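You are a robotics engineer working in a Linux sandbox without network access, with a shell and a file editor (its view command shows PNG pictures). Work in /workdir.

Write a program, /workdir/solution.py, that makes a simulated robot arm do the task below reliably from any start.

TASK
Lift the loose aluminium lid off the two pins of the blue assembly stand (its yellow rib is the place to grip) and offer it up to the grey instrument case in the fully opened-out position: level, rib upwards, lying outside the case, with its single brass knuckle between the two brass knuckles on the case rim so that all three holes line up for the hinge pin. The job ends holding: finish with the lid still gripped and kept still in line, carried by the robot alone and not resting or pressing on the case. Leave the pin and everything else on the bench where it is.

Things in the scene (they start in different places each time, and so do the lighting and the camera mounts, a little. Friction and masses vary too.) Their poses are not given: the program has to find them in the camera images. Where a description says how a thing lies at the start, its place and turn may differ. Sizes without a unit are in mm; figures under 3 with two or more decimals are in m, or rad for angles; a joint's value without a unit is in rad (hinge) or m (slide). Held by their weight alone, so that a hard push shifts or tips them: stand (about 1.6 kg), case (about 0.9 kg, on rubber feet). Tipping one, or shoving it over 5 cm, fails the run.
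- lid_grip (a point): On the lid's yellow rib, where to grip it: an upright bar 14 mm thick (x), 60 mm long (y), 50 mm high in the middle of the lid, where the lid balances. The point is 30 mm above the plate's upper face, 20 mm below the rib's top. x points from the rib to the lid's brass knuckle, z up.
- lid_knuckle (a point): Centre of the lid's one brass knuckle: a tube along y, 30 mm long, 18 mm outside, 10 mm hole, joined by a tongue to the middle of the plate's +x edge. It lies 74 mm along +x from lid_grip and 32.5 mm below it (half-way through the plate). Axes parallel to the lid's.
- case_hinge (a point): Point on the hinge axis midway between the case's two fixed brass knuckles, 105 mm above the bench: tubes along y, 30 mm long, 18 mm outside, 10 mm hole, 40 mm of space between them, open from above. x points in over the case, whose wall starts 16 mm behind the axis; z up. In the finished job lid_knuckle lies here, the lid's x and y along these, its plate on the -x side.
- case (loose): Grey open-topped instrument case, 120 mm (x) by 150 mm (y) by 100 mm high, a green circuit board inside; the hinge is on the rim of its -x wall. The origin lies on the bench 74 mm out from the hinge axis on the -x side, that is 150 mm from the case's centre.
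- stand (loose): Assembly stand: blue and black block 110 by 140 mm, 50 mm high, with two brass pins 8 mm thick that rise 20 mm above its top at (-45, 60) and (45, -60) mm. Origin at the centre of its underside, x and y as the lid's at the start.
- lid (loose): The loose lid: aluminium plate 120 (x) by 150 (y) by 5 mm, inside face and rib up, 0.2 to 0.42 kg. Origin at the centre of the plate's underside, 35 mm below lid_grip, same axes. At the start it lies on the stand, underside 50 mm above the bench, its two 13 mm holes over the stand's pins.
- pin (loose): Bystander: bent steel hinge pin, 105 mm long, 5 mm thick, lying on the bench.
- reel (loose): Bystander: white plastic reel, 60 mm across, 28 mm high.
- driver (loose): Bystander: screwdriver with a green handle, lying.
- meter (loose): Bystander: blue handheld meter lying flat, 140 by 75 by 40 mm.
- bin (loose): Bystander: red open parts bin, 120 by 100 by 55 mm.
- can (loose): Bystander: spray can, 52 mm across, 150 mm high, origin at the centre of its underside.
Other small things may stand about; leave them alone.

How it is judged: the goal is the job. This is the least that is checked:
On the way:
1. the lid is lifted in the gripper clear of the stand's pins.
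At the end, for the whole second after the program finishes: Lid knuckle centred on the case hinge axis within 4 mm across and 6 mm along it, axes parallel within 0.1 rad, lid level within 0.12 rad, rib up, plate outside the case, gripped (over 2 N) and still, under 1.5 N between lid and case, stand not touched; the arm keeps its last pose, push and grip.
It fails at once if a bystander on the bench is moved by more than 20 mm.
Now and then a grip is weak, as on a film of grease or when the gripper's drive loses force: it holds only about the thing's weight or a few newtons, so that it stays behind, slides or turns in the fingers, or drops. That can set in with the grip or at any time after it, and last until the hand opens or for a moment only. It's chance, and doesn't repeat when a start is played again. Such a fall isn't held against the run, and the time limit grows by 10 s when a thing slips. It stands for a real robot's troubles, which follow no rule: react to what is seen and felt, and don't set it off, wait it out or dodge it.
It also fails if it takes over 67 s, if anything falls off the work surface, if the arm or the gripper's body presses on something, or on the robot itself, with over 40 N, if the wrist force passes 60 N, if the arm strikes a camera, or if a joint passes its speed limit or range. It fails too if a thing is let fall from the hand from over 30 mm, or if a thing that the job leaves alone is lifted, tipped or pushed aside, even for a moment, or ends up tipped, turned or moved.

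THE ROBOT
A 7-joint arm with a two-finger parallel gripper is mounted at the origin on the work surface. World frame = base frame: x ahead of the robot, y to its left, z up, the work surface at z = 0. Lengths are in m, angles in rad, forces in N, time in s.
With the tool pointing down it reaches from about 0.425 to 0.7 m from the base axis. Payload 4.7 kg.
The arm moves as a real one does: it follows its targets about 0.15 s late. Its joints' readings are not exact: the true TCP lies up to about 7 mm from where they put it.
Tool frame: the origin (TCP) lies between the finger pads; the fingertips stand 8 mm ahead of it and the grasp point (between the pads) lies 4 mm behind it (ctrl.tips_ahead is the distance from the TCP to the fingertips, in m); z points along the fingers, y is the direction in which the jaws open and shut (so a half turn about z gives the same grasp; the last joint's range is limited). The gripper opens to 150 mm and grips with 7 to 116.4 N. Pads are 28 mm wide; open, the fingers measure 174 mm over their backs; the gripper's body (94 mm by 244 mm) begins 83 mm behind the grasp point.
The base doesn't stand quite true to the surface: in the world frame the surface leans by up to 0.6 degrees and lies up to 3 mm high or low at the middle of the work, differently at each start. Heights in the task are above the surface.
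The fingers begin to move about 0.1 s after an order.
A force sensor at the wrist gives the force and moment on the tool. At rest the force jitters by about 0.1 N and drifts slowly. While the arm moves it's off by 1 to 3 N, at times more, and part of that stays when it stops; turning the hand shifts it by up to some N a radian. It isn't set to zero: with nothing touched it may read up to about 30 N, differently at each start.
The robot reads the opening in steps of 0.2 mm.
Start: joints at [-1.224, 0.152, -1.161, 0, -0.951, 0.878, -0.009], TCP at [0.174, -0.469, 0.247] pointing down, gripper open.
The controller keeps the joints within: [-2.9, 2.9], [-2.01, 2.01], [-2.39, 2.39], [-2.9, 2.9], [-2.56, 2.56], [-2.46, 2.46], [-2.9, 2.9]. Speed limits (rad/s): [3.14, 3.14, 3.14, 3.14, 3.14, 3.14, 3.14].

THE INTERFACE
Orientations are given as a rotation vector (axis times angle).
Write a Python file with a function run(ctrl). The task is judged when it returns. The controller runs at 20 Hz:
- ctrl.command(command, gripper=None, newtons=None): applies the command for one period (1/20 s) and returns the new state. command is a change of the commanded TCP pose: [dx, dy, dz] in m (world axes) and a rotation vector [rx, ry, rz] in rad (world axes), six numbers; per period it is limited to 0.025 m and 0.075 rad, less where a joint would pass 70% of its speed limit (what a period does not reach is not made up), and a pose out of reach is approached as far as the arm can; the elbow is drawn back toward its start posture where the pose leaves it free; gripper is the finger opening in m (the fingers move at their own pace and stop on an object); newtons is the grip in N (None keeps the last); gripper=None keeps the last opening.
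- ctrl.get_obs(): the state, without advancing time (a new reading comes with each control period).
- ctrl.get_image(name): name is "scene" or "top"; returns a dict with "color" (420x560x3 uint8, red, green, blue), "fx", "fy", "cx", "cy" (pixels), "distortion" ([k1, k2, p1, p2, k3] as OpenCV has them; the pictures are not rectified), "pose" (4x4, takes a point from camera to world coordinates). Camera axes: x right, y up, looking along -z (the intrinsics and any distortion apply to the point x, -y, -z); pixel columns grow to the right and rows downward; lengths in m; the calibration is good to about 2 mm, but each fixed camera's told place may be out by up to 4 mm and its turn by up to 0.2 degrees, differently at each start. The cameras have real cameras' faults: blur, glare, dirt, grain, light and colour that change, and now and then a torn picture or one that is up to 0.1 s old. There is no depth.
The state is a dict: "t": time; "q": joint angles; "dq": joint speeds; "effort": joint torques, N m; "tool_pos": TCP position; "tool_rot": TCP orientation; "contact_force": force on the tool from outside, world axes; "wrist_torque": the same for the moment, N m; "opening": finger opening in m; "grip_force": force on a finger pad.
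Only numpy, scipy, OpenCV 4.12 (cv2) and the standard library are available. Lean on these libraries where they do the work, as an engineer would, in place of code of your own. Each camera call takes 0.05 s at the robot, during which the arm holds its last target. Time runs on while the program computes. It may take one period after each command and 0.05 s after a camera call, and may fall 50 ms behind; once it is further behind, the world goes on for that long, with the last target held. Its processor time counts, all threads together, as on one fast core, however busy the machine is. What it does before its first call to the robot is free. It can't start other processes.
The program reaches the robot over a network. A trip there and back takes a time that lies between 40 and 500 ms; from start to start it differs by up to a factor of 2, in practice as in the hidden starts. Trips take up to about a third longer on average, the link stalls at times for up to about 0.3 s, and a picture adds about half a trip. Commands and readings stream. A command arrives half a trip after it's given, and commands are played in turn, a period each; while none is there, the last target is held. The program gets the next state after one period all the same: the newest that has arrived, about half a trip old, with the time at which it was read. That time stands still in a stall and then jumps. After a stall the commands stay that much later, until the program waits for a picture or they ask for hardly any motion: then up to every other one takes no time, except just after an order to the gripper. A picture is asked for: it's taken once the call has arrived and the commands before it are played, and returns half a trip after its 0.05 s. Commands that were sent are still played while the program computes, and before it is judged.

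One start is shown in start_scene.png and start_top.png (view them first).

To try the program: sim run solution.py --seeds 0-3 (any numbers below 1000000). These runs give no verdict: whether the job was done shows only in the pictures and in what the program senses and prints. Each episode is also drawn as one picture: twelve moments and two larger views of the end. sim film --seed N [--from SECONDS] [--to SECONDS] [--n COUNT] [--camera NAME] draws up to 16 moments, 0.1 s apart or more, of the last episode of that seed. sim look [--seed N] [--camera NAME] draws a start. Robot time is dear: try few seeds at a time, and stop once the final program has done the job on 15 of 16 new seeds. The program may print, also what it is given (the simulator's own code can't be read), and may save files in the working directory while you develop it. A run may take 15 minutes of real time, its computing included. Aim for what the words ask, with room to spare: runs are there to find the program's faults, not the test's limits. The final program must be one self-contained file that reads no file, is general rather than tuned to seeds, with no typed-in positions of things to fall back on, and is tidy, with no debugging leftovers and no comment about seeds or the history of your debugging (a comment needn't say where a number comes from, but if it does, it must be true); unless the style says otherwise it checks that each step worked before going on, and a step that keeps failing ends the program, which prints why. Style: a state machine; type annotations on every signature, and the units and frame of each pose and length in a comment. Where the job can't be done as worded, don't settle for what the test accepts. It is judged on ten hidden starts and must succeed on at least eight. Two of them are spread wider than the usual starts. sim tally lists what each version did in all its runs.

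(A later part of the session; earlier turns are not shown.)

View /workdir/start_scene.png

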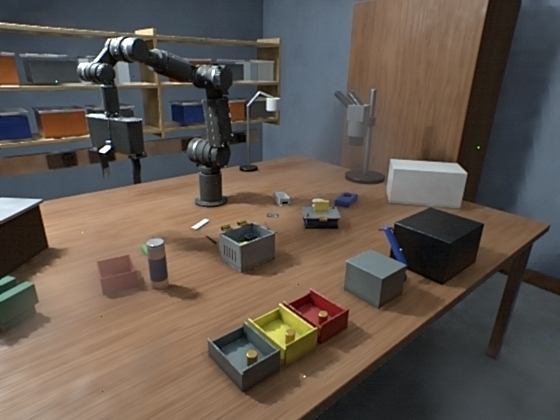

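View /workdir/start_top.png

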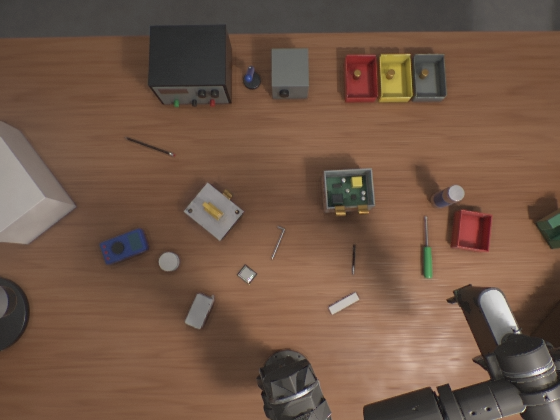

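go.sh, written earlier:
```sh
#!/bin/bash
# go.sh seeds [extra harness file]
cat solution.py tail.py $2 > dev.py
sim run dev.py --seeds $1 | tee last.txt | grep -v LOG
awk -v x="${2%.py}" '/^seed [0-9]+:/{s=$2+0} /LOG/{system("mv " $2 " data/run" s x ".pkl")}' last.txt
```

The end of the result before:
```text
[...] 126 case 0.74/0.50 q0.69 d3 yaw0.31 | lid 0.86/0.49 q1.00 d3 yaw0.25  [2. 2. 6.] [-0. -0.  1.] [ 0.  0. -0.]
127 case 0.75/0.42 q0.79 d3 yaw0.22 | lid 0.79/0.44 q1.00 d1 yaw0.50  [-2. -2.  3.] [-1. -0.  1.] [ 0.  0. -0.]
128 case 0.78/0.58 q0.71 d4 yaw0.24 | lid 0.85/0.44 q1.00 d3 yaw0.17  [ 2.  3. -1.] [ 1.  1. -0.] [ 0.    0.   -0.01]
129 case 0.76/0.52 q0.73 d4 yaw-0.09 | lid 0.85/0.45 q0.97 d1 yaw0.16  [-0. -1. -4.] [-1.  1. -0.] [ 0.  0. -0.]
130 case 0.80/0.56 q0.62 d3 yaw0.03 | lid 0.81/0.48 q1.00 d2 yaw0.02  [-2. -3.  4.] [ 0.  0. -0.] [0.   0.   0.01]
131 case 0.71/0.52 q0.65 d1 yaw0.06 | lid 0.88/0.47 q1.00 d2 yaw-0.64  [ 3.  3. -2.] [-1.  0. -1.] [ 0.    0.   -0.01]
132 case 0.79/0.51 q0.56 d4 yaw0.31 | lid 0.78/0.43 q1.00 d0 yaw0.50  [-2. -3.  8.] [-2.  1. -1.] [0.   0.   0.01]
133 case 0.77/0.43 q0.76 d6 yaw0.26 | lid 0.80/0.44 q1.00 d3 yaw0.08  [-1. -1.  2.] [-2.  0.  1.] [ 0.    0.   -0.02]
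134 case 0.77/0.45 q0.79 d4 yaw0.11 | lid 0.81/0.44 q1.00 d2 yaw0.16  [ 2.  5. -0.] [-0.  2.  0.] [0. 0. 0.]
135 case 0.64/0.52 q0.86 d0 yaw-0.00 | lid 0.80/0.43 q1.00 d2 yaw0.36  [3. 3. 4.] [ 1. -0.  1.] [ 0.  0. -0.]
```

```bash
cd /workdir; ./go.sh 11; ./go.sh 14-18
```

```bash
cd /workdir; sed -n '/^# -* motion/,$p' solution.py
```

```text
seed 11: ran (42.13 s, 0.68 s of it while the program computed)
  peaks (forces smoothed over 0.04 s; joint_speed as a share of its limit): {'wrist_N': 7.25, 'joint_speed': 0.29}
  printed:
      0.0 s  SURVEY 
      0.0 s  REACH lid [0.567 0.257 0.085] [-0.55  0.    0.  ] hinge [ 0.4285 -0.2671  0.105 ] -0.26
      7.2 s  CENTRE [0. 0. 0.]
      9.3 s  GRIP [0. 0. 0.]
      9.6 s  LIFT ('bias', array([0., 0., 0.]))
     11.1 s  CARRY [0. 0. 0.]
     14.1 s  FEEL_HEIGHT headroom 9.0 rollseen 0.000
     19.6 s  ENTER_GAP [0.  0.  0.5] roll 0.000
     24.5 s  FEEL_SIDES [0.  0.  0.5]
     31.3 s  FEEL_DEPTH [ 0.  -0.5  0.5]
     37.0 s  HOLD [ 3.3 -0.5  0.5]
             rib shift 1.0
    The lid is held in line with the hinge. [ 3.3 -0.5  0.5]
    end t 39.4 drift [0.03 0.03 0.03] off [ 0.1  0.6 -0.5] grip 105.0
    grip trace 9.5:103
seed 11 drawn, picture: /workdir/pics/film_61_11.png
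1 run
seed 14: ran (44.68 s, 0.67 s of it while the program computed)
  peaks (forces smoothed over 0.04 s; joint_speed as a share of its limit): {'wrist_N': 6.39, 'joint_speed': 0.34}
  printed:
      0.0 s  SURVEY 
      0.0 s  REACH lid [ 0.455 -0.126  0.085] [0.55 0.   0.  ] hinge [0.577  0.2472 0.105 ] 0.15
      5.2 s  CENTRE [0. 0. 0.]
      7.2 s  GRIP [0. 0. 0.]
      7.6 s  LIFT ('bias', array([0., 0., 0.]))
      9.1 s  CARRY [0. 0. 0.]
     11.2 s  FEEL_HEIGHT headroom 22.1 rollseen 0.096
     24.7 s  ENTER_GAP [ 0.   0.  -2.4] roll -0.002
     29.6 s  FEEL_SIDES [ 0.   0.  -2.4]
     35.8 s  FEEL_DEPTH [ 0.  -0.5 -2.4]
     40.0 s  HOLD [-0.  -0.5 -2.4]
             rib shift 2.2
    The lid is held in line with the hinge. [-0.  -0.5 -2.4]
    end t 42.2 drift [0. 0. 0.] off [ 0.5  0.2 -0.5] grip 105.0
    grip trace 7.5:105
seed 15: ran (41.04 s, 0.69 s of it while the program computed)
  peaks (forces smoothed over 0.04 s; joint_speed as a share of its limit): {'wrist_N': 6.15, 'joint_speed': 0.33}
  printed:
      0.0 s  SURVEY 
      0.0 s  REACH lid [0.443 0.274 0.085] [-0.4  0.   0. ] hinge [ 0.4866 -0.1844  0.105 ] -0.11
      6.8 s  CENTRE [0. 0. 0.]
      8.9 s  GRIP [0. 0. 0.]
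      9.3 s  LIFT ('bias', array([0., 0., 0.]))
     10.8 s  CARRY [0. 0. 0.]
     13.2 s  FEEL_HEIGHT headroom 9.0 rollseen 0.030
     20.2 s  ENTER_GAP [ 0.   0.  -3.8] roll 0.000
     25.0 s  FEEL_SIDES [ 0.   0.  -3.8]
     32.2 s  FEEL_DEPTH [ 0.   1.5 -3.8]
     36.6 s  HOLD [ 0.3  1.5 -3.8]
             rib shift 1.4
    The lid is held in line with the hinge. [ 0.3  1.5 -3.8]
    end t 38.6 drift [0.01 0.   0.  ] off [ 0.2  0.5 -0.5] grip 105.0
    grip trace 9.1:105
seed 16: ran (44.02 s, 0.66 s of it while the program computed)
  peaks (forces smoothed over 0.04 s; joint_speed as a share of its limit): {'wrist_N': 7.42, 'joint_speed': 0.27}
  printed:
      0.0 s  SURVEY 
      0.0 s  REACH lid [ 0.565 -0.224  0.085] [-0.46  0.    0.  ] hinge [0.5628 0.1744 0.105 ] 0.25
      6.7 s  CENTRE [0. 0. 0.]
      8.8 s  GRIP [0. 0. 0.]
      9.1 s  LIFT ('bias', array([0., 0., 0.]))
     10.6 s  CARRY [0. 0. 0.]
     12.8 s  FEEL_HEIGHT headroom 12.2 rollseen 0.107
     23.7 s  ENTER_GAP [ 0.   0.  -2.8] roll 0.006
     28.7 s  FEEL_SIDES [ 0.   0.  -2.8]
     34.9 s  FEEL_DEPTH [-0.  -2.  -2.8]
     39.3 s  HOLD [ 0.  -2.  -2.8]
             rib shift 1.0
    The lid is held in line with the hinge. [ 0.  -2.  -2.8]
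    end t 41.5 drift [0. 0. 0.] off [ 0.4  0.4 -0.5] grip 105.0
    grip trace 9.0:105
seed 17: ran (42.73 s, 0.67 s of it while the program computed)
  peaks (forces smoothed over 0.04 s; joint_speed as a share of its limit): {'wrist_N': 8.36, 'joint_speed': 0.39}
  printed:
      0.0 s  SURVEY 
      0.0 s  REACH lid [0.441 0.138 0.085] [-0.4  0.   0. ] hinge [ 0.5163 -0.1816  0.105 ] 0.08
      7.2 s  CENTRE [0. 0. 0.]
      9.6 s  GRIP [ 0. -0.  0.]
     10.3 s  LIFT ('bias', array([ 1.8, -0.7,  0. ]))
     11.8 s  CARRY [ 0. -0.  0.]
     13.7 s  FEEL_HEIGHT headroom 9.0 rollseen 0.001
     20.9 s  ENTER_GAP [ 0.  -0.  -3.5] roll 0.000
     26.0 s  FEEL_SIDES [ 0.  -0.  -3.5]
     32.5 s  FEEL_DEPTH [ 0.  -1.5 -3.5]
     37.5 s  HOLD [ 1.9 -1.5 -3.5]
             rib shift 1.0
    The lid is held in line with the hinge. [ 1.9 -1.5 -3.5]
    end t 39.9 drift [0.05 0.02 0.04] off [ 0.3  0.4 -0.5] grip 105.0
    grip trace 10.1:105
seed 18: ran (37.73 s, 0.68 s of it while the program computed)
  peaks (forces smoothed over 0.04 s; joint_speed as a share of its limit): {'wrist_N': 6.65, 'joint_speed': 0.27}
  printed:
      0.0 s  SURVEY 
      0.0 s  REACH lid [ 0.55  -0.153  0.085] [-0.15  0.    0.  ] hinge [0.5132 0.1716 0.105 ] 0.07
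      7.1 s  CENTRE [0. 0. 0.]
      9.2 s  GRIP [0. 0. 0.]
      9.6 s  LIFT ('bias', array([0., 0., 0.]))
     11.1 s  CARRY [0. 0. 0.]
     13.1 s  FEEL_HEIGHT headroom 9.0 rollseen 0.004
     18.7 s  ENTER_GAP [ 0.   0.  -0.2] roll 0.000
     23.6 s  FEEL_SIDES [ 0.   0.  -0.2]
     29.8 s  FEEL_DEPTH [ 0.  -0.7 -0.2]
     33.0 s  HOLD [-3.4 -0.7 -0.2]
             rib shift 1.0
    The lid is held in line with the hinge. [-3.4 -0.7 -0.2]
    end t 35.2 drift [0.01 0.   0.01] off [ 0.5  0.4 -0.5] grip 105.0
    grip trace 9.4:105
seed 14 drawn, picture: /workdir/pics/film_66_14.png
seed 15 drawn, picture: /workdir/pics/film_66_15.png
seed 16 drawn, picture: /workdir/pics/film_66_16.png
seed 17 drawn, picture: /workdir/pics/film_66_17.png
seed 18 drawn, picture: /workdir/pics/film_66_18.png
5 run
```

```text
# ----------------------------------------------------------------------------------- motion

WRIST_CENTRED = Rotation.from_rotvec(np.pi * Y)  # tool in world: straight ahead, last joint at 0


def to_polar(tool: Pose) -> Array:
    """A world tool pose as radius (m), bearing (rad), height (m) and the wrist's turn (rad).

    The turn is a rotation vector whose z is close to minus the last joint's angle, so a straight
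    line in these numbers goes round the base and never through that joint's stops.
    """
    x, y, z = tool.pos
    bearing = np.arctan2(y, x)
    turn = yawed(-bearing) * tool.rot * WRIST_CENTRED.inv()
    return np.r_[np.hypot(x, y), bearing, z, turn.as_rotvec()]


def from_polar(polar: Array) -> Pose:
    """The inverse of to_polar."""
    bearing = yawed(polar[1])
    return Pose(bearing.apply([polar[0], 0, polar[2]]),
                bearing * Rotation.from_rotvec(polar[3:]) * WRIST_CENTRED)


def raised(tool: Pose) -> Pose:
    """A world tool pose brought to travel height."""
    return Pose(np.append(tool.pos[:2], TRAVEL_HEIGHT), tool.rot)


class Arm:
    """Smooth and guarded moves, with the grip watched in every period."""

    def __init__(self, ctrl: Any) -> None:
        self.ctrl = ctrl
        self.obs = ctrl.get_obs()
        heading = (self.reading().rot * WRIST_CENTRED.inv()).as_rotvec()[2]  # rad
        self.target = Pose(START_TCP, yawed(heading) * WRIST_CENTRED)  # commanded tool pose
        self.fresh = True  # whether the last period brought a new reading
        self.holding = False  # whether the lid should be between the fingers
        self.trusted = False  # whether a weak grip is news, to be raised as WeakGrip
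        self.weakened = False  # whether there is such news

    def reading(self) -> Pose:
        """World pose of the tool according to the joints."""
        return Pose(np.array(self.obs["tool_pos"]), Rotation.from_rotvec(self.obs["tool_rot"]))

    def force(self) -> Array:
        """Force low down on the upright tool: N, world axes, with the sensor's offset.

        The level part comes from the wrist's moment, which is much the quieter signal.
        """
        level = np.cross(Z, self.obs["wrist_torque"]) / WRIST_LEVER
        return level + self.obs["contact_force"][2] * Z

    def grips_firmly(self) -> bool:
        """Whether the pads press hard on something as thick as the rib."""
        return (self.obs["grip_force"] > WEAK_GRIP
                and abs(self.obs["opening"] - RIB_THICKNESS) < 0.004)

    def look(self, camera: str, count: int) -> View:
        """Take a number of pictures."""
        return View([self.ctrl.get_image(camera) for _ in range(count)])

    def step(self, target: Pose | None = None, opening: float | None = None,
             newtons: float | None = None) -> None:
        """One period towards a world tool pose, with an optional finger opening (m) and grip.

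        A grip that weakens is reported once the arm is slow enough to stop without flinging the lid.
        """
        target = target or self.target
        change = np.r_[target.pos - self.target.pos,
                       (target.rot * self.target.rot.inv()).as_rotvec()]
        obs = self.ctrl.command(change, gripper=opening, newtons=newtons)
        self.fresh, self.obs, self.target = obs["t"] > self.obs["t"], obs, target
        if self.holding and obs["opening"] < RIB_THICKNESS / 2:
            self.holding = self.trusted = self.weakened = False
            raise LidLost
        self.weakened |= self.trusted and not self.grips_firmly()
        if self.weakened and np.linalg.norm(change[:2]) < 0.05 * PERIOD:
            self.trusted = self.weakened = False
            raise WeakGrip

    def wait_for(self, condition: Callable[[], bool], seconds: float) -> None:
        """Hold the target until a condition is met, or at most for the given time."""
        for _ in range(round(seconds / PERIOD)):
            if condition():
                return
            self.step()

    def release(self) -> None:
        """Open the fingers."""
        self.holding = self.trusted = self.weakened = False
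        self.step(opening=APPROACH_OPENING)
        self.wait_for(lambda: self.obs["opening"] > 0.7 * APPROACH_OPENING, 1.0)

    def rest(self, seconds: float) -> Array:
        """Hold the target; gives the median of force() over that time."""
        forces = []
        for _ in range(round(seconds / PERIOD)):
            self.step()
            forces.append(self.force())
        return np.median(forces, axis=0)

    def shifted(self, shift: Array) -> Pose:
        """The commanded world pose of the tool plus a shift (m, world axes)."""
        return Pose(self.target.pos + shift, self.target.rot)

    def glide(self, goal: Pose, acceleration: float = 0.6, speed: float = 0.4) -> None:
        """Minimum-jerk move to a world tool pose, within about the given m/s^2 and m/s."""
        start = to_polar(self.target)
        change = to_polar(goal) - start
        distance = np.linalg.norm(change[:3] * [1, start[0] + change[0] / 2, 1])
        angle = max(np.linalg.norm(change[3:] + change[1] * Z), 0.8 * np.linalg.norm(change[3:]))
        seconds = max(1.9 * distance / speed, np.sqrt(5.8 * distance / acceleration),
                      1.4 * angle, np.sqrt(2 * angle), PERIOD)
        for s in np.linspace(0, 1, int(np.ceil(seconds / PERIOD)) + 1)[1:]:
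            self.step(from_polar(start + change * s**3 * (10 - 15 * s + 6 * s**2)))

    def move(self, goal: Pose, acceleration: float = 0.6, tolerance: float = 0.003) -> None:
        """Glide (m/s^2) to a world tool pose and see that the TCP stays within a tolerance (m)."""
        for _ in range(3):
            self.glide(goal, acceleration)
            close = 0
            for _ in range(round(2.0 / PERIOD)):
                self.step()
                error = np.linalg.norm(self.reading().pos - goal.pos)
                close = close + self.fresh if error < tolerance else 0
                if close == 3:
                    return
            self.target = self.reading()  # the controller has cut the move short
        raise Failure(f"the arm does not reach {goal.pos.round(3)}")

    def touch(self, direction: Array, distance: float, speed: float, threshold: float,
              zero: Array) -> Array | None:
        """Creep (m/s) along a world direction, up to a distance (m), until a force (N) resists.

        zero is force() with nothing touched. Gives the TCP's world position (m) at the touch, or
        None if the way was free. The arm pauses at the first sign of force and in a stall of the
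        link; only a force that lasts counts.
        """
        steps = int(np.ceil(distance / speed / PERIOD))
        strides = [direction * distance / steps] * steps + [np.zeros(3)] * round(LAG / PERIOD)
        felt = []
        while strides:
            if not self.fresh:
                self.step()
            elif (zero - self.force()) @ direction > threshold * (0.7 if felt else 1.0):
                felt.append(self.reading().pos)
                if len(felt) == 4:
                    return felt[0]
                self.step()
            else:
                felt = []
                self.step(self.shifted(strides.pop(0)))
        return None


# ---------------------------------------------------------------------------- state machine

# Offsets of the lid from its finished pose: m, hinge axes.
WAITING_X = -0.02  # beside the case, where a lid that falls misses it
OVER_HINGE_X = 0.03  # the plate over the case's knuckles
OVER_HINGE_Y = 0.018  # to either side, the plate still over both of them
ABOVE_GAP_Z = 0.02  # the lid's knuckle clear above the case's
ENTRY_X = -0.006  # on the way down into the gap, the plate's edge well clear
ENTRY_YS = (0.0, 0.007, -0.007, 0.013, -0.013)  # where to try for the gap, in turn


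class State(Enum):
    """Each state but DONE is carried out by the method of Job with the same name."""

    SURVEY = auto()
    REACH = auto()
    CENTRE = auto()
    GRIP = auto()
    LIFT = auto()
    CARRY = auto()
    FEEL_HEIGHT = auto()
    ENTER_GAP = auto()
    FEEL_SIDES = auto()
    FEEL_DEPTH = auto()
    HOLD = auto()
    BACK_OFF = auto()
    SET_DOWN = auto()
    FIND_LID = auto()
    DONE = auto()


class Job:
    """The state machine: each state's method does its step, checks it and names the next."""

    bench: View  # the top camera's last view with the arm out of the way
    seat: Pose  # world, as the top camera has it: the lid on the stand
    lid: Pose  # world, as the top camera has it: where the lid last lay
    hinge: Pose  # world, as the top camera has it
    grasp: Pose  # the tool in the lid frame
    goal: Pose  # world, as the joints have it: the lid's finished pose
    headroom: float  # m along hinge z, kept between plate and hinge before feeling for it
    roll_seen: float  # rad, size of the lid's turn in the fingers according to the scene camera
    lifted: bool  # whether the lid has reached travel height since it was last gripped
    maybe_askew: bool  # whether the lid may sit low or turned in the fingers
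    entries: list[float]  # m along hinge y, the places still to try for the gap
    free_force: Array  # N, Arm.force() with the lid held free above the gap
    rib_before: Array  # picture_rib() just after the height was felt
    rib_bias: Array  # m, world: the held lid by the joints less by the cameras, at that time

    def __init__(self, ctrl: Any) -> None:
        self.arm = Arm(ctrl)
        self.arm_bias = np.zeros(3)  # m, world: a place by the joints less by the top camera
        self.scene_bias = np.zeros(3)  # m, world: a place by the scene less by the top camera
        self.deadline = TIME_LIMIT  # s
        self.has_fallen = False

    def run(self) -> None:
        """Go from state to state until the job is done; raises Failure if it can't be."""
        state, visits = State.SURVEY, Counter()
        while state is not State.DONE:
            visits[state] += 1
            if visits[state] > MAX_VISITS:
                raise Failure(f"{state.name} has been tried {MAX_VISITS} times")
            if self.time_left() < 0:
                raise Failure(f"out of time before {state.name}")
            print(f"{self.arm.obs['t']:5.1f} s  {state.name}")
            try:
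                state = getattr(self, state.name.lower())()
            except WeakGrip:
                self.maybe_askew = True
                state = self.retry("the grip has weakened",
                                   State.BACK_OFF if self.time_left() > TIME_TO_REFEEL else state)
            except LidLost:
                self.deadline = TIME_LIMIT + SLIP_ALLOWANCE
                state = self.retry("the lid has left the fingers", State.FIND_LID)

    def retry(self, why: str, state: State) -> State:
        """Say what went wrong on the way to the state that deals with it."""
        print(f"         {why}")
        return state

    def refeel(self, why: str) -> State:
        """As retry, by feeling for the hinge afresh; gives up where it is if time is too short."""
        if self.time_left() < TIME_TO_REFEEL:
            raise Failure(f"{why}, and there is no time to try again")
        self.maybe_askew = True
        return self.retry(why, State.BACK_OFF)

    def time_left(self) -> float:
        """Seconds to the time limit."""
        return self.deadline - self.arm.obs["t"]

    def look_scene(self) -> View:
        """The scene camera's view, brought in line with the top camera's."""
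        scene = self.arm.look("scene", 2)
        scene.eye = scene.eye - self.scene_bias
        return scene

    def tool_for(self, lid: Pose) -> Pose:
        """World pose of the tool that holds the lid at a world pose."""
        return Pose(lid.apply(self.grasp.pos), lid.rot * self.grasp.rot)

    def pick_pose(self) -> Pose:
        """World pose of the tool, by the joints, on the rib where the lid last lay."""
        return self.tool_for(Pose(self.lid.pos + self.arm_bias, self.lid.rot))

    def near_goal(self, x: float, y: float, z: float) -> Pose:
        """World pose of the tool with the lid off its finished pose by x, y, z (m, hinge axes)."""
        return self.tool_for(self.goal.moved((x, y, z)))

    def off_goal(self, tcp: Array) -> Array:
        """The x, y, z (m, hinge axes) that near_goal takes to a world position of the TCP (m)."""
        return self.goal.rot.inv().apply(tcp - self.near_goal(0, 0, 0).pos)

    def picture_rib(self) -> Array:
        """rib_picture() of the lid in the hand, which is at rest near the finished pose."""
        scene = self.look_scene()
        self.arm.step()
        grip = self.goal.apply(self.off_goal(self.arm.reading().pos))
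        return rib_picture(scene, grip - self.rib_bias)

    def lies_by_hinge(self) -> bool:
        """Whether the lid lies low down by the case, with the hinge in the way above it."""
        offset = self.lid.pos - self.hinge.pos
        return offset[2] < -0.035 and np.linalg.norm(offset[:2]) < 0.18

    def survey(self) -> State:
        """Find the lid and the case."""
        self.arm.release()
        self.bench = self.arm.look("top", 3)
        lid = find_lid_on_stand(self.bench)
        if lid is None:
            return self.retry("the lid is not seen", State.SURVEY)
        hinge = find_case(self.bench, lid)
        if hinge is None:
            return self.retry("the case is not seen", State.SURVEY)
        self.seat = lid
        self.lid, self.hinge = lid, hinge
        self.scene_bias = sight_lid(self.look_scene(), lid, max_sag=0, max_roll=0.01).pos - lid.pos
        return State.REACH

    def reach(self) -> State:
        """Bring the open fingers round the rib, the way round that suits the last joint."""
        def wrist_turn(grasp: Rotation) -> float:
            ends = (self.lid, self.hinge.moved(-KNUCKLE))
            return max(abs(to_polar(Pose(end.pos, end.rot * grasp))[5]) for end in ends)

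        arm = self.arm
        ways = [yawed(angle) * WRIST_CENTRED for angle in (-np.pi / 2, np.pi / 2)]
        # m, lid frame: the pads on lid_grip, or higher to keep the gripper's body above the case.
        height = 0.006 if self.lid.pos[2] < GRIP_ON_STAND - 0.025 else -0.004
        self.grasp = Pose(height * Z, min(ways, key=wrist_turn))
        self.goal = Pose(self.hinge.apply(-KNUCKLE) + self.arm_bias, self.hinge.rot)
        self.maybe_askew = self.has_fallen
        above = self.pick_pose().moved(-0.042 * Z)
        arm.glide(raised(above), acceleration=1.0, speed=0.49)
        arm.move(raised(above), tolerance=0.01)
        if self.has_fallen:
            arm.move(above)
            if arm.touch(above.rot.apply(Z), 0.042, 0.02, 4.0, arm.rest(0.15)) is not None:
                return self.retry("something is in the way of the rib", State.FIND_LID)
        arm.move(self.pick_pose())
        return State.CENTRE

    def centre(self) -> State:
        """Close slowly and centre on the rib if a pad meets it first, so as not to drag it."""
        arm = self.arm
        across = self.lid.rot.apply(X)
        zero = arm.rest(0.2)
        felt = []  # m, openings at which one pad pushes
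        for opening in np.arange(0.042, 0.008, -0.0009):
            arm.step(opening=opening, newtons=LIGHT_GRIP)
            push = (arm.force() - zero) @ across
            if arm.fresh:
                felt = felt + [arm.obs["opening"]] if abs(push) > SIDE_TOUCH else []
            if len(felt) == 3 and felt[0] > RIB_THICKNESS + 0.003:
                shift = np.sign(push) * across * (felt[0] - RIB_THICKNESS) / 2
                arm.step(opening=felt[0])
                arm.glide(arm.shifted(shift), acceleration=0.15)
                self.arm_bias = self.arm_bias + shift
                self.goal = Pose(self.goal.pos + shift, self.goal.rot)
                break
        return State.GRIP

    def grip(self) -> State:
        """Close lightly, then firmly."""
        arm = self.arm
        arm.step(opening=0.0, newtons=LIGHT_GRIP)
        arm.wait_for(lambda: arm.obs["grip_force"] > LIGHT_GRIP / 2, 1.2)
        arm.step(newtons=FIRM_GRIP)
        arm.wait_for(arm.grips_firmly, 0.9)
        arm.rest(0.15)
        if arm.grips_firmly():
            arm.holding = arm.trusted = True
            return State.LIFT
        if abs(arm.obs["opening"] - RIB_THICKNESS) > 0.004:
            return self.retry("the fingers are not on the rib", State.FIND_LID)
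        arm.release()
        return self.retry("the grip does not come up to force", State.GRIP)

    def lift(self) -> State:
        """Lift straight off the pins; from beside the case, come out from under the hinge first."""
        arm = self.arm
        self.lifted = False
        if self.lies_by_hinge():
            pick = self.pick_pose()
            out = pick.pos + self.hinge.rot.apply((-0.025, 0, 0.035))
            arm.glide(Pose(out, pick.rot), acceleration=0.3)
        arm.glide(raised(arm.target), acceleration=0.35)
        self.lifted = True
        return State.CARRY

    def carry(self) -> State:
        """Carry the lid to the case and see how it hangs in the fingers."""
        arm = self.arm
        arm.glide(raised(self.near_goal(WAITING_X, 0, 0)))
        arm.rest(0.15)
        expected = Pose(arm.target.pos - self.arm_bias, self.goal.rot).moved(-self.grasp.pos)
        seen = sight_lid(self.look_scene(), expected, max_sag=0.025, max_roll=0.3)
        sag = expected.pos[2] - seen.pos[2]  # m
        self.roll_seen = abs((expected.rot.inv() * seen.rot).as_rotvec()[0])
        self.goal = Pose(np.append(self.goal.pos[:2], HINGE_HEIGHT - KNUCKLE[2]), self.goal.rot)
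        hang = sag + HINGE_HALF_LENGTH * self.roll_seen  # m, of the plate's lower side
        self.headroom = max(0.003, hang) + (0.012 if self.maybe_askew else 0.006)
        return State.FEEL_HEIGHT

    def feel_height(self) -> State:
        """Touch the case's knuckles with the plate; in two places if its roll is in doubt."""
        arm = self.arm
        doubt = self.maybe_askew or self.roll_seen > 0.06
        sides = (-OVER_HINGE_Y, OVER_HINGE_Y) if doubt and self.time_left() > 22 else (0.0,)
        start = PLATE_ON_HINGE + self.headroom
        heights = []
        for side in sides:
            arm.move(self.near_goal(OVER_HINGE_X, side, start), acceleration=0.25)
            tcp = arm.touch(-Z, self.headroom + 0.025, 0.004, DOWN_TOUCH, arm.rest(0.25))
            if tcp is None:
                return self.refeel("the hinge is not under the plate")
            heights.append(self.off_goal(tcp)[2])
            start = heights[-1] + 0.004 + 2 * OVER_HINGE_Y * self.roll_seen
            arm.glide(self.near_goal(OVER_HINGE_X, side, start), acceleration=0.4)
        roll = (heights[-1] - heights[0]) / (2 * OVER_HINGE_Y)  # rad about lid x
        level_height = np.mean(heights) - HINGE_HALF_LENGTH * abs(roll)
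        self.goal = self.goal.moved((level_height - PLATE_ON_HINGE) * Z)
        self.grasp = Pose(self.grasp.pos, Rotation.from_rotvec(-roll * X) * self.grasp.rot)
        if abs(roll) > 0.06:
            self.headroom, self.roll_seen = 0.008, 0.0
            return self.retry(f"the lid has turned {roll:.2f} rad in the hand", State.FEEL_HEIGHT)
        arm.glide(self.near_goal(OVER_HINGE_X, sides[-1], ABOVE_GAP_Z + 0.002), acceleration=0.4)
        self.entries = list(ENTRY_YS)
        return State.ENTER_GAP

    def enter_gap(self) -> State:
        """Lower the lid's knuckle between the case's, a little short of the axis."""
        arm = self.arm
        if not self.entries:
            raise Failure("the gap between the case's knuckles is not found")
        side = self.entries[0]
        above = (ENTRY_X, side, ABOVE_GAP_Z)
        arm.move(self.near_goal(*above), acceleration=0.2, tolerance=0.002)
        self.rib_bias = self.goal.pos - self.hinge.apply(-KNUCKLE)
        self.rib_before = self.picture_rib()
        self.free_force = arm.rest(0.25)
        tcp = arm.touch(-Z, ABOVE_GAP_Z, 0.008, DOWN_TOUCH, self.free_force)
        if tcp is None:
            self.goal = self.goal.moved(side * Y)
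            return State.FEEL_SIDES
        arm.glide(self.near_goal(*above), acceleration=0.4)
        if self.off_goal(tcp)[2] < PLATE_ON_HINGE - 0.001 and side == 0:
            self.goal = self.goal.moved(-0.003 * X)  # it may have been the plate's edge
        self.entries.pop(0)
        return self.retry("the lid has landed on a knuckle", State.ENTER_GAP)

    def feel_sides(self) -> State:
        """Touch the knuckle on either side, as far as time allows, and take the middle."""
        arm = self.arm
        for side, weight in ((1, 1.0), (-1, 0.5)):
            if self.time_left() < 12:
                break
            tcp = arm.touch(self.goal.rot.apply(side * Y), 0.014, 0.0035, SIDE_TOUCH,
                            self.free_force)
            if tcp is None:
                return self.refeel("there is no knuckle beside the lid's")
            error = self.off_goal(tcp)[1] - side * (SIDE_PLAY + TOUCH_GIVE)  # m along hinge y
            if side < 0 and abs(error) > 0.004:
                return self.refeel("the gap has not the hinge's width")
            self.goal = self.goal.moved(weight * error * Y)
            arm.move(self.near_goal(ENTRY_X, 0, 0), acceleration=0.12, tolerance=0.002)
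        return State.FEEL_DEPTH

    def feel_depth(self) -> State:
        """Touch the case's knuckles with the plate's edge."""
        tcp = self.arm.touch(self.goal.rot.apply(X), 0.028, 0.003, SIDE_TOUCH, self.free_force)
        if tcp is None:
            return self.refeel("the plate's edge meets nothing")
        self.goal = self.goal.moved((self.off_goal(tcp)[0] - EDGE_PLAY - TOUCH_GIVE) * X)
        return State.HOLD

    def hold(self) -> State:
        """Come to rest in line; check that the lid hangs free and has not slid meanwhile."""
        arm = self.arm
        arm.move(self.near_goal(0, 0, 0), acceleration=0.12, tolerance=0.0012)
        if rib_shift(self.rib_before, self.picture_rib()) > 0.0025:
            return self.refeel("the lid seems to have slid in the fingers")
        load = arm.rest(LAG) - self.free_force  # a push from below also makes a moment
        if np.linalg.norm(load[:2]) > 0.3:
            return self.refeel("the lid bears on something")
        print("The lid is held in line with the hinge.")
        return State.DONE

    def back_off(self) -> State:
        """Get clear of the case; renew a grip that is still weak if there is time, else go on."""
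        arm = self.arm
        if not self.lifted:
            arm.rest(LAG)
        elif arm.target.pos[2] < TRAVEL_HEIGHT - 0.025:
            arm.glide(arm.shifted(self.hinge.rot.apply((-0.004, 0, 0.025))), acceleration=0.3)
            arm.glide(raised(self.near_goal(WAITING_X, 0, 0)), acceleration=0.3)
        arm.trusted = arm.grips_firmly()
        if not arm.trusted and self.time_left() > TIME_TO_REGRIP:
            return State.SET_DOWN
        return State.CARRY if self.lifted else State.LIFT

    def set_down(self) -> State:
        """Put the lid back, or on bare bench if it has been carried off, and let go of it."""
        arm = self.arm
        if self.lifted:
            spot = find_clear_spot(self.bench, arm.target.pos)
            if spot is not None:
                self.lid = Pose(np.append(spot, GRIP_ON_BENCH), self.goal.rot)
            arm.glide(raised(self.pick_pose()), acceleration=0.4)
        down = self.pick_pose()
        room = min(arm.target.pos[2] - down.pos[2], 0.035)  # m, for a lid that hangs low
        arm.move(Pose(down.pos + room * Z, down.rot), acceleration=0.4)
        tcp = down.pos
        if room > 0.003:
            tcp = arm.touch(-Z, room + 0.02, 0.02, 2.0, arm.rest(0.15))
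        if tcp is None:
            raise Failure("there is nothing to set the lid down on")
        arm.release()
        if tcp[2] > down.pos[2] + 0.012:
            return self.retry("the lid has come down high and may lie aslant", State.FIND_LID)
        arm.move(down, acceleration=0.2)
        self.maybe_askew = self.has_fallen
        return State.GRIP

    def find_lid(self) -> State:
        """Swing the empty hand out of the cameras' way and find the lid and the case afresh."""
        arm = self.arm
        arm.release()
        arm.glide(raised(arm.target), acceleration=1.0)
        _, bearing, *_, wrist = to_polar(arm.target)
        aside = np.array([0.48, bearing - np.copysign(0.7, bearing), TRAVEL_HEIGHT, 0, 0, wrist])
        arm.glide(from_polar(aside), acceleration=1.2, speed=0.49)
        self.bench = arm.look("top", 2)
        lid = find_fallen_lid(self.bench, self.look_scene(), self.seat, self.hinge)
        if lid is None:
            return self.retry("the lid is not seen lying rib upwards", State.FIND_LID)
        self.lid, self.has_fallen = lid, True
        hinge = find_case(self.bench, lid)
        if hinge is not None and np.linalg.norm(hinge.pos - self.hinge.pos) < 0.05:
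            self.hinge = hinge
        return State.REACH


def run(ctrl: Any) -> None:
    """Do the job, or print why it had to be given up."""
    cv2.setNumThreads(1)
    try:
        Job(ctrl).run()
    except Failure as failure:
        print(f"Stopped: {failure}.")
```

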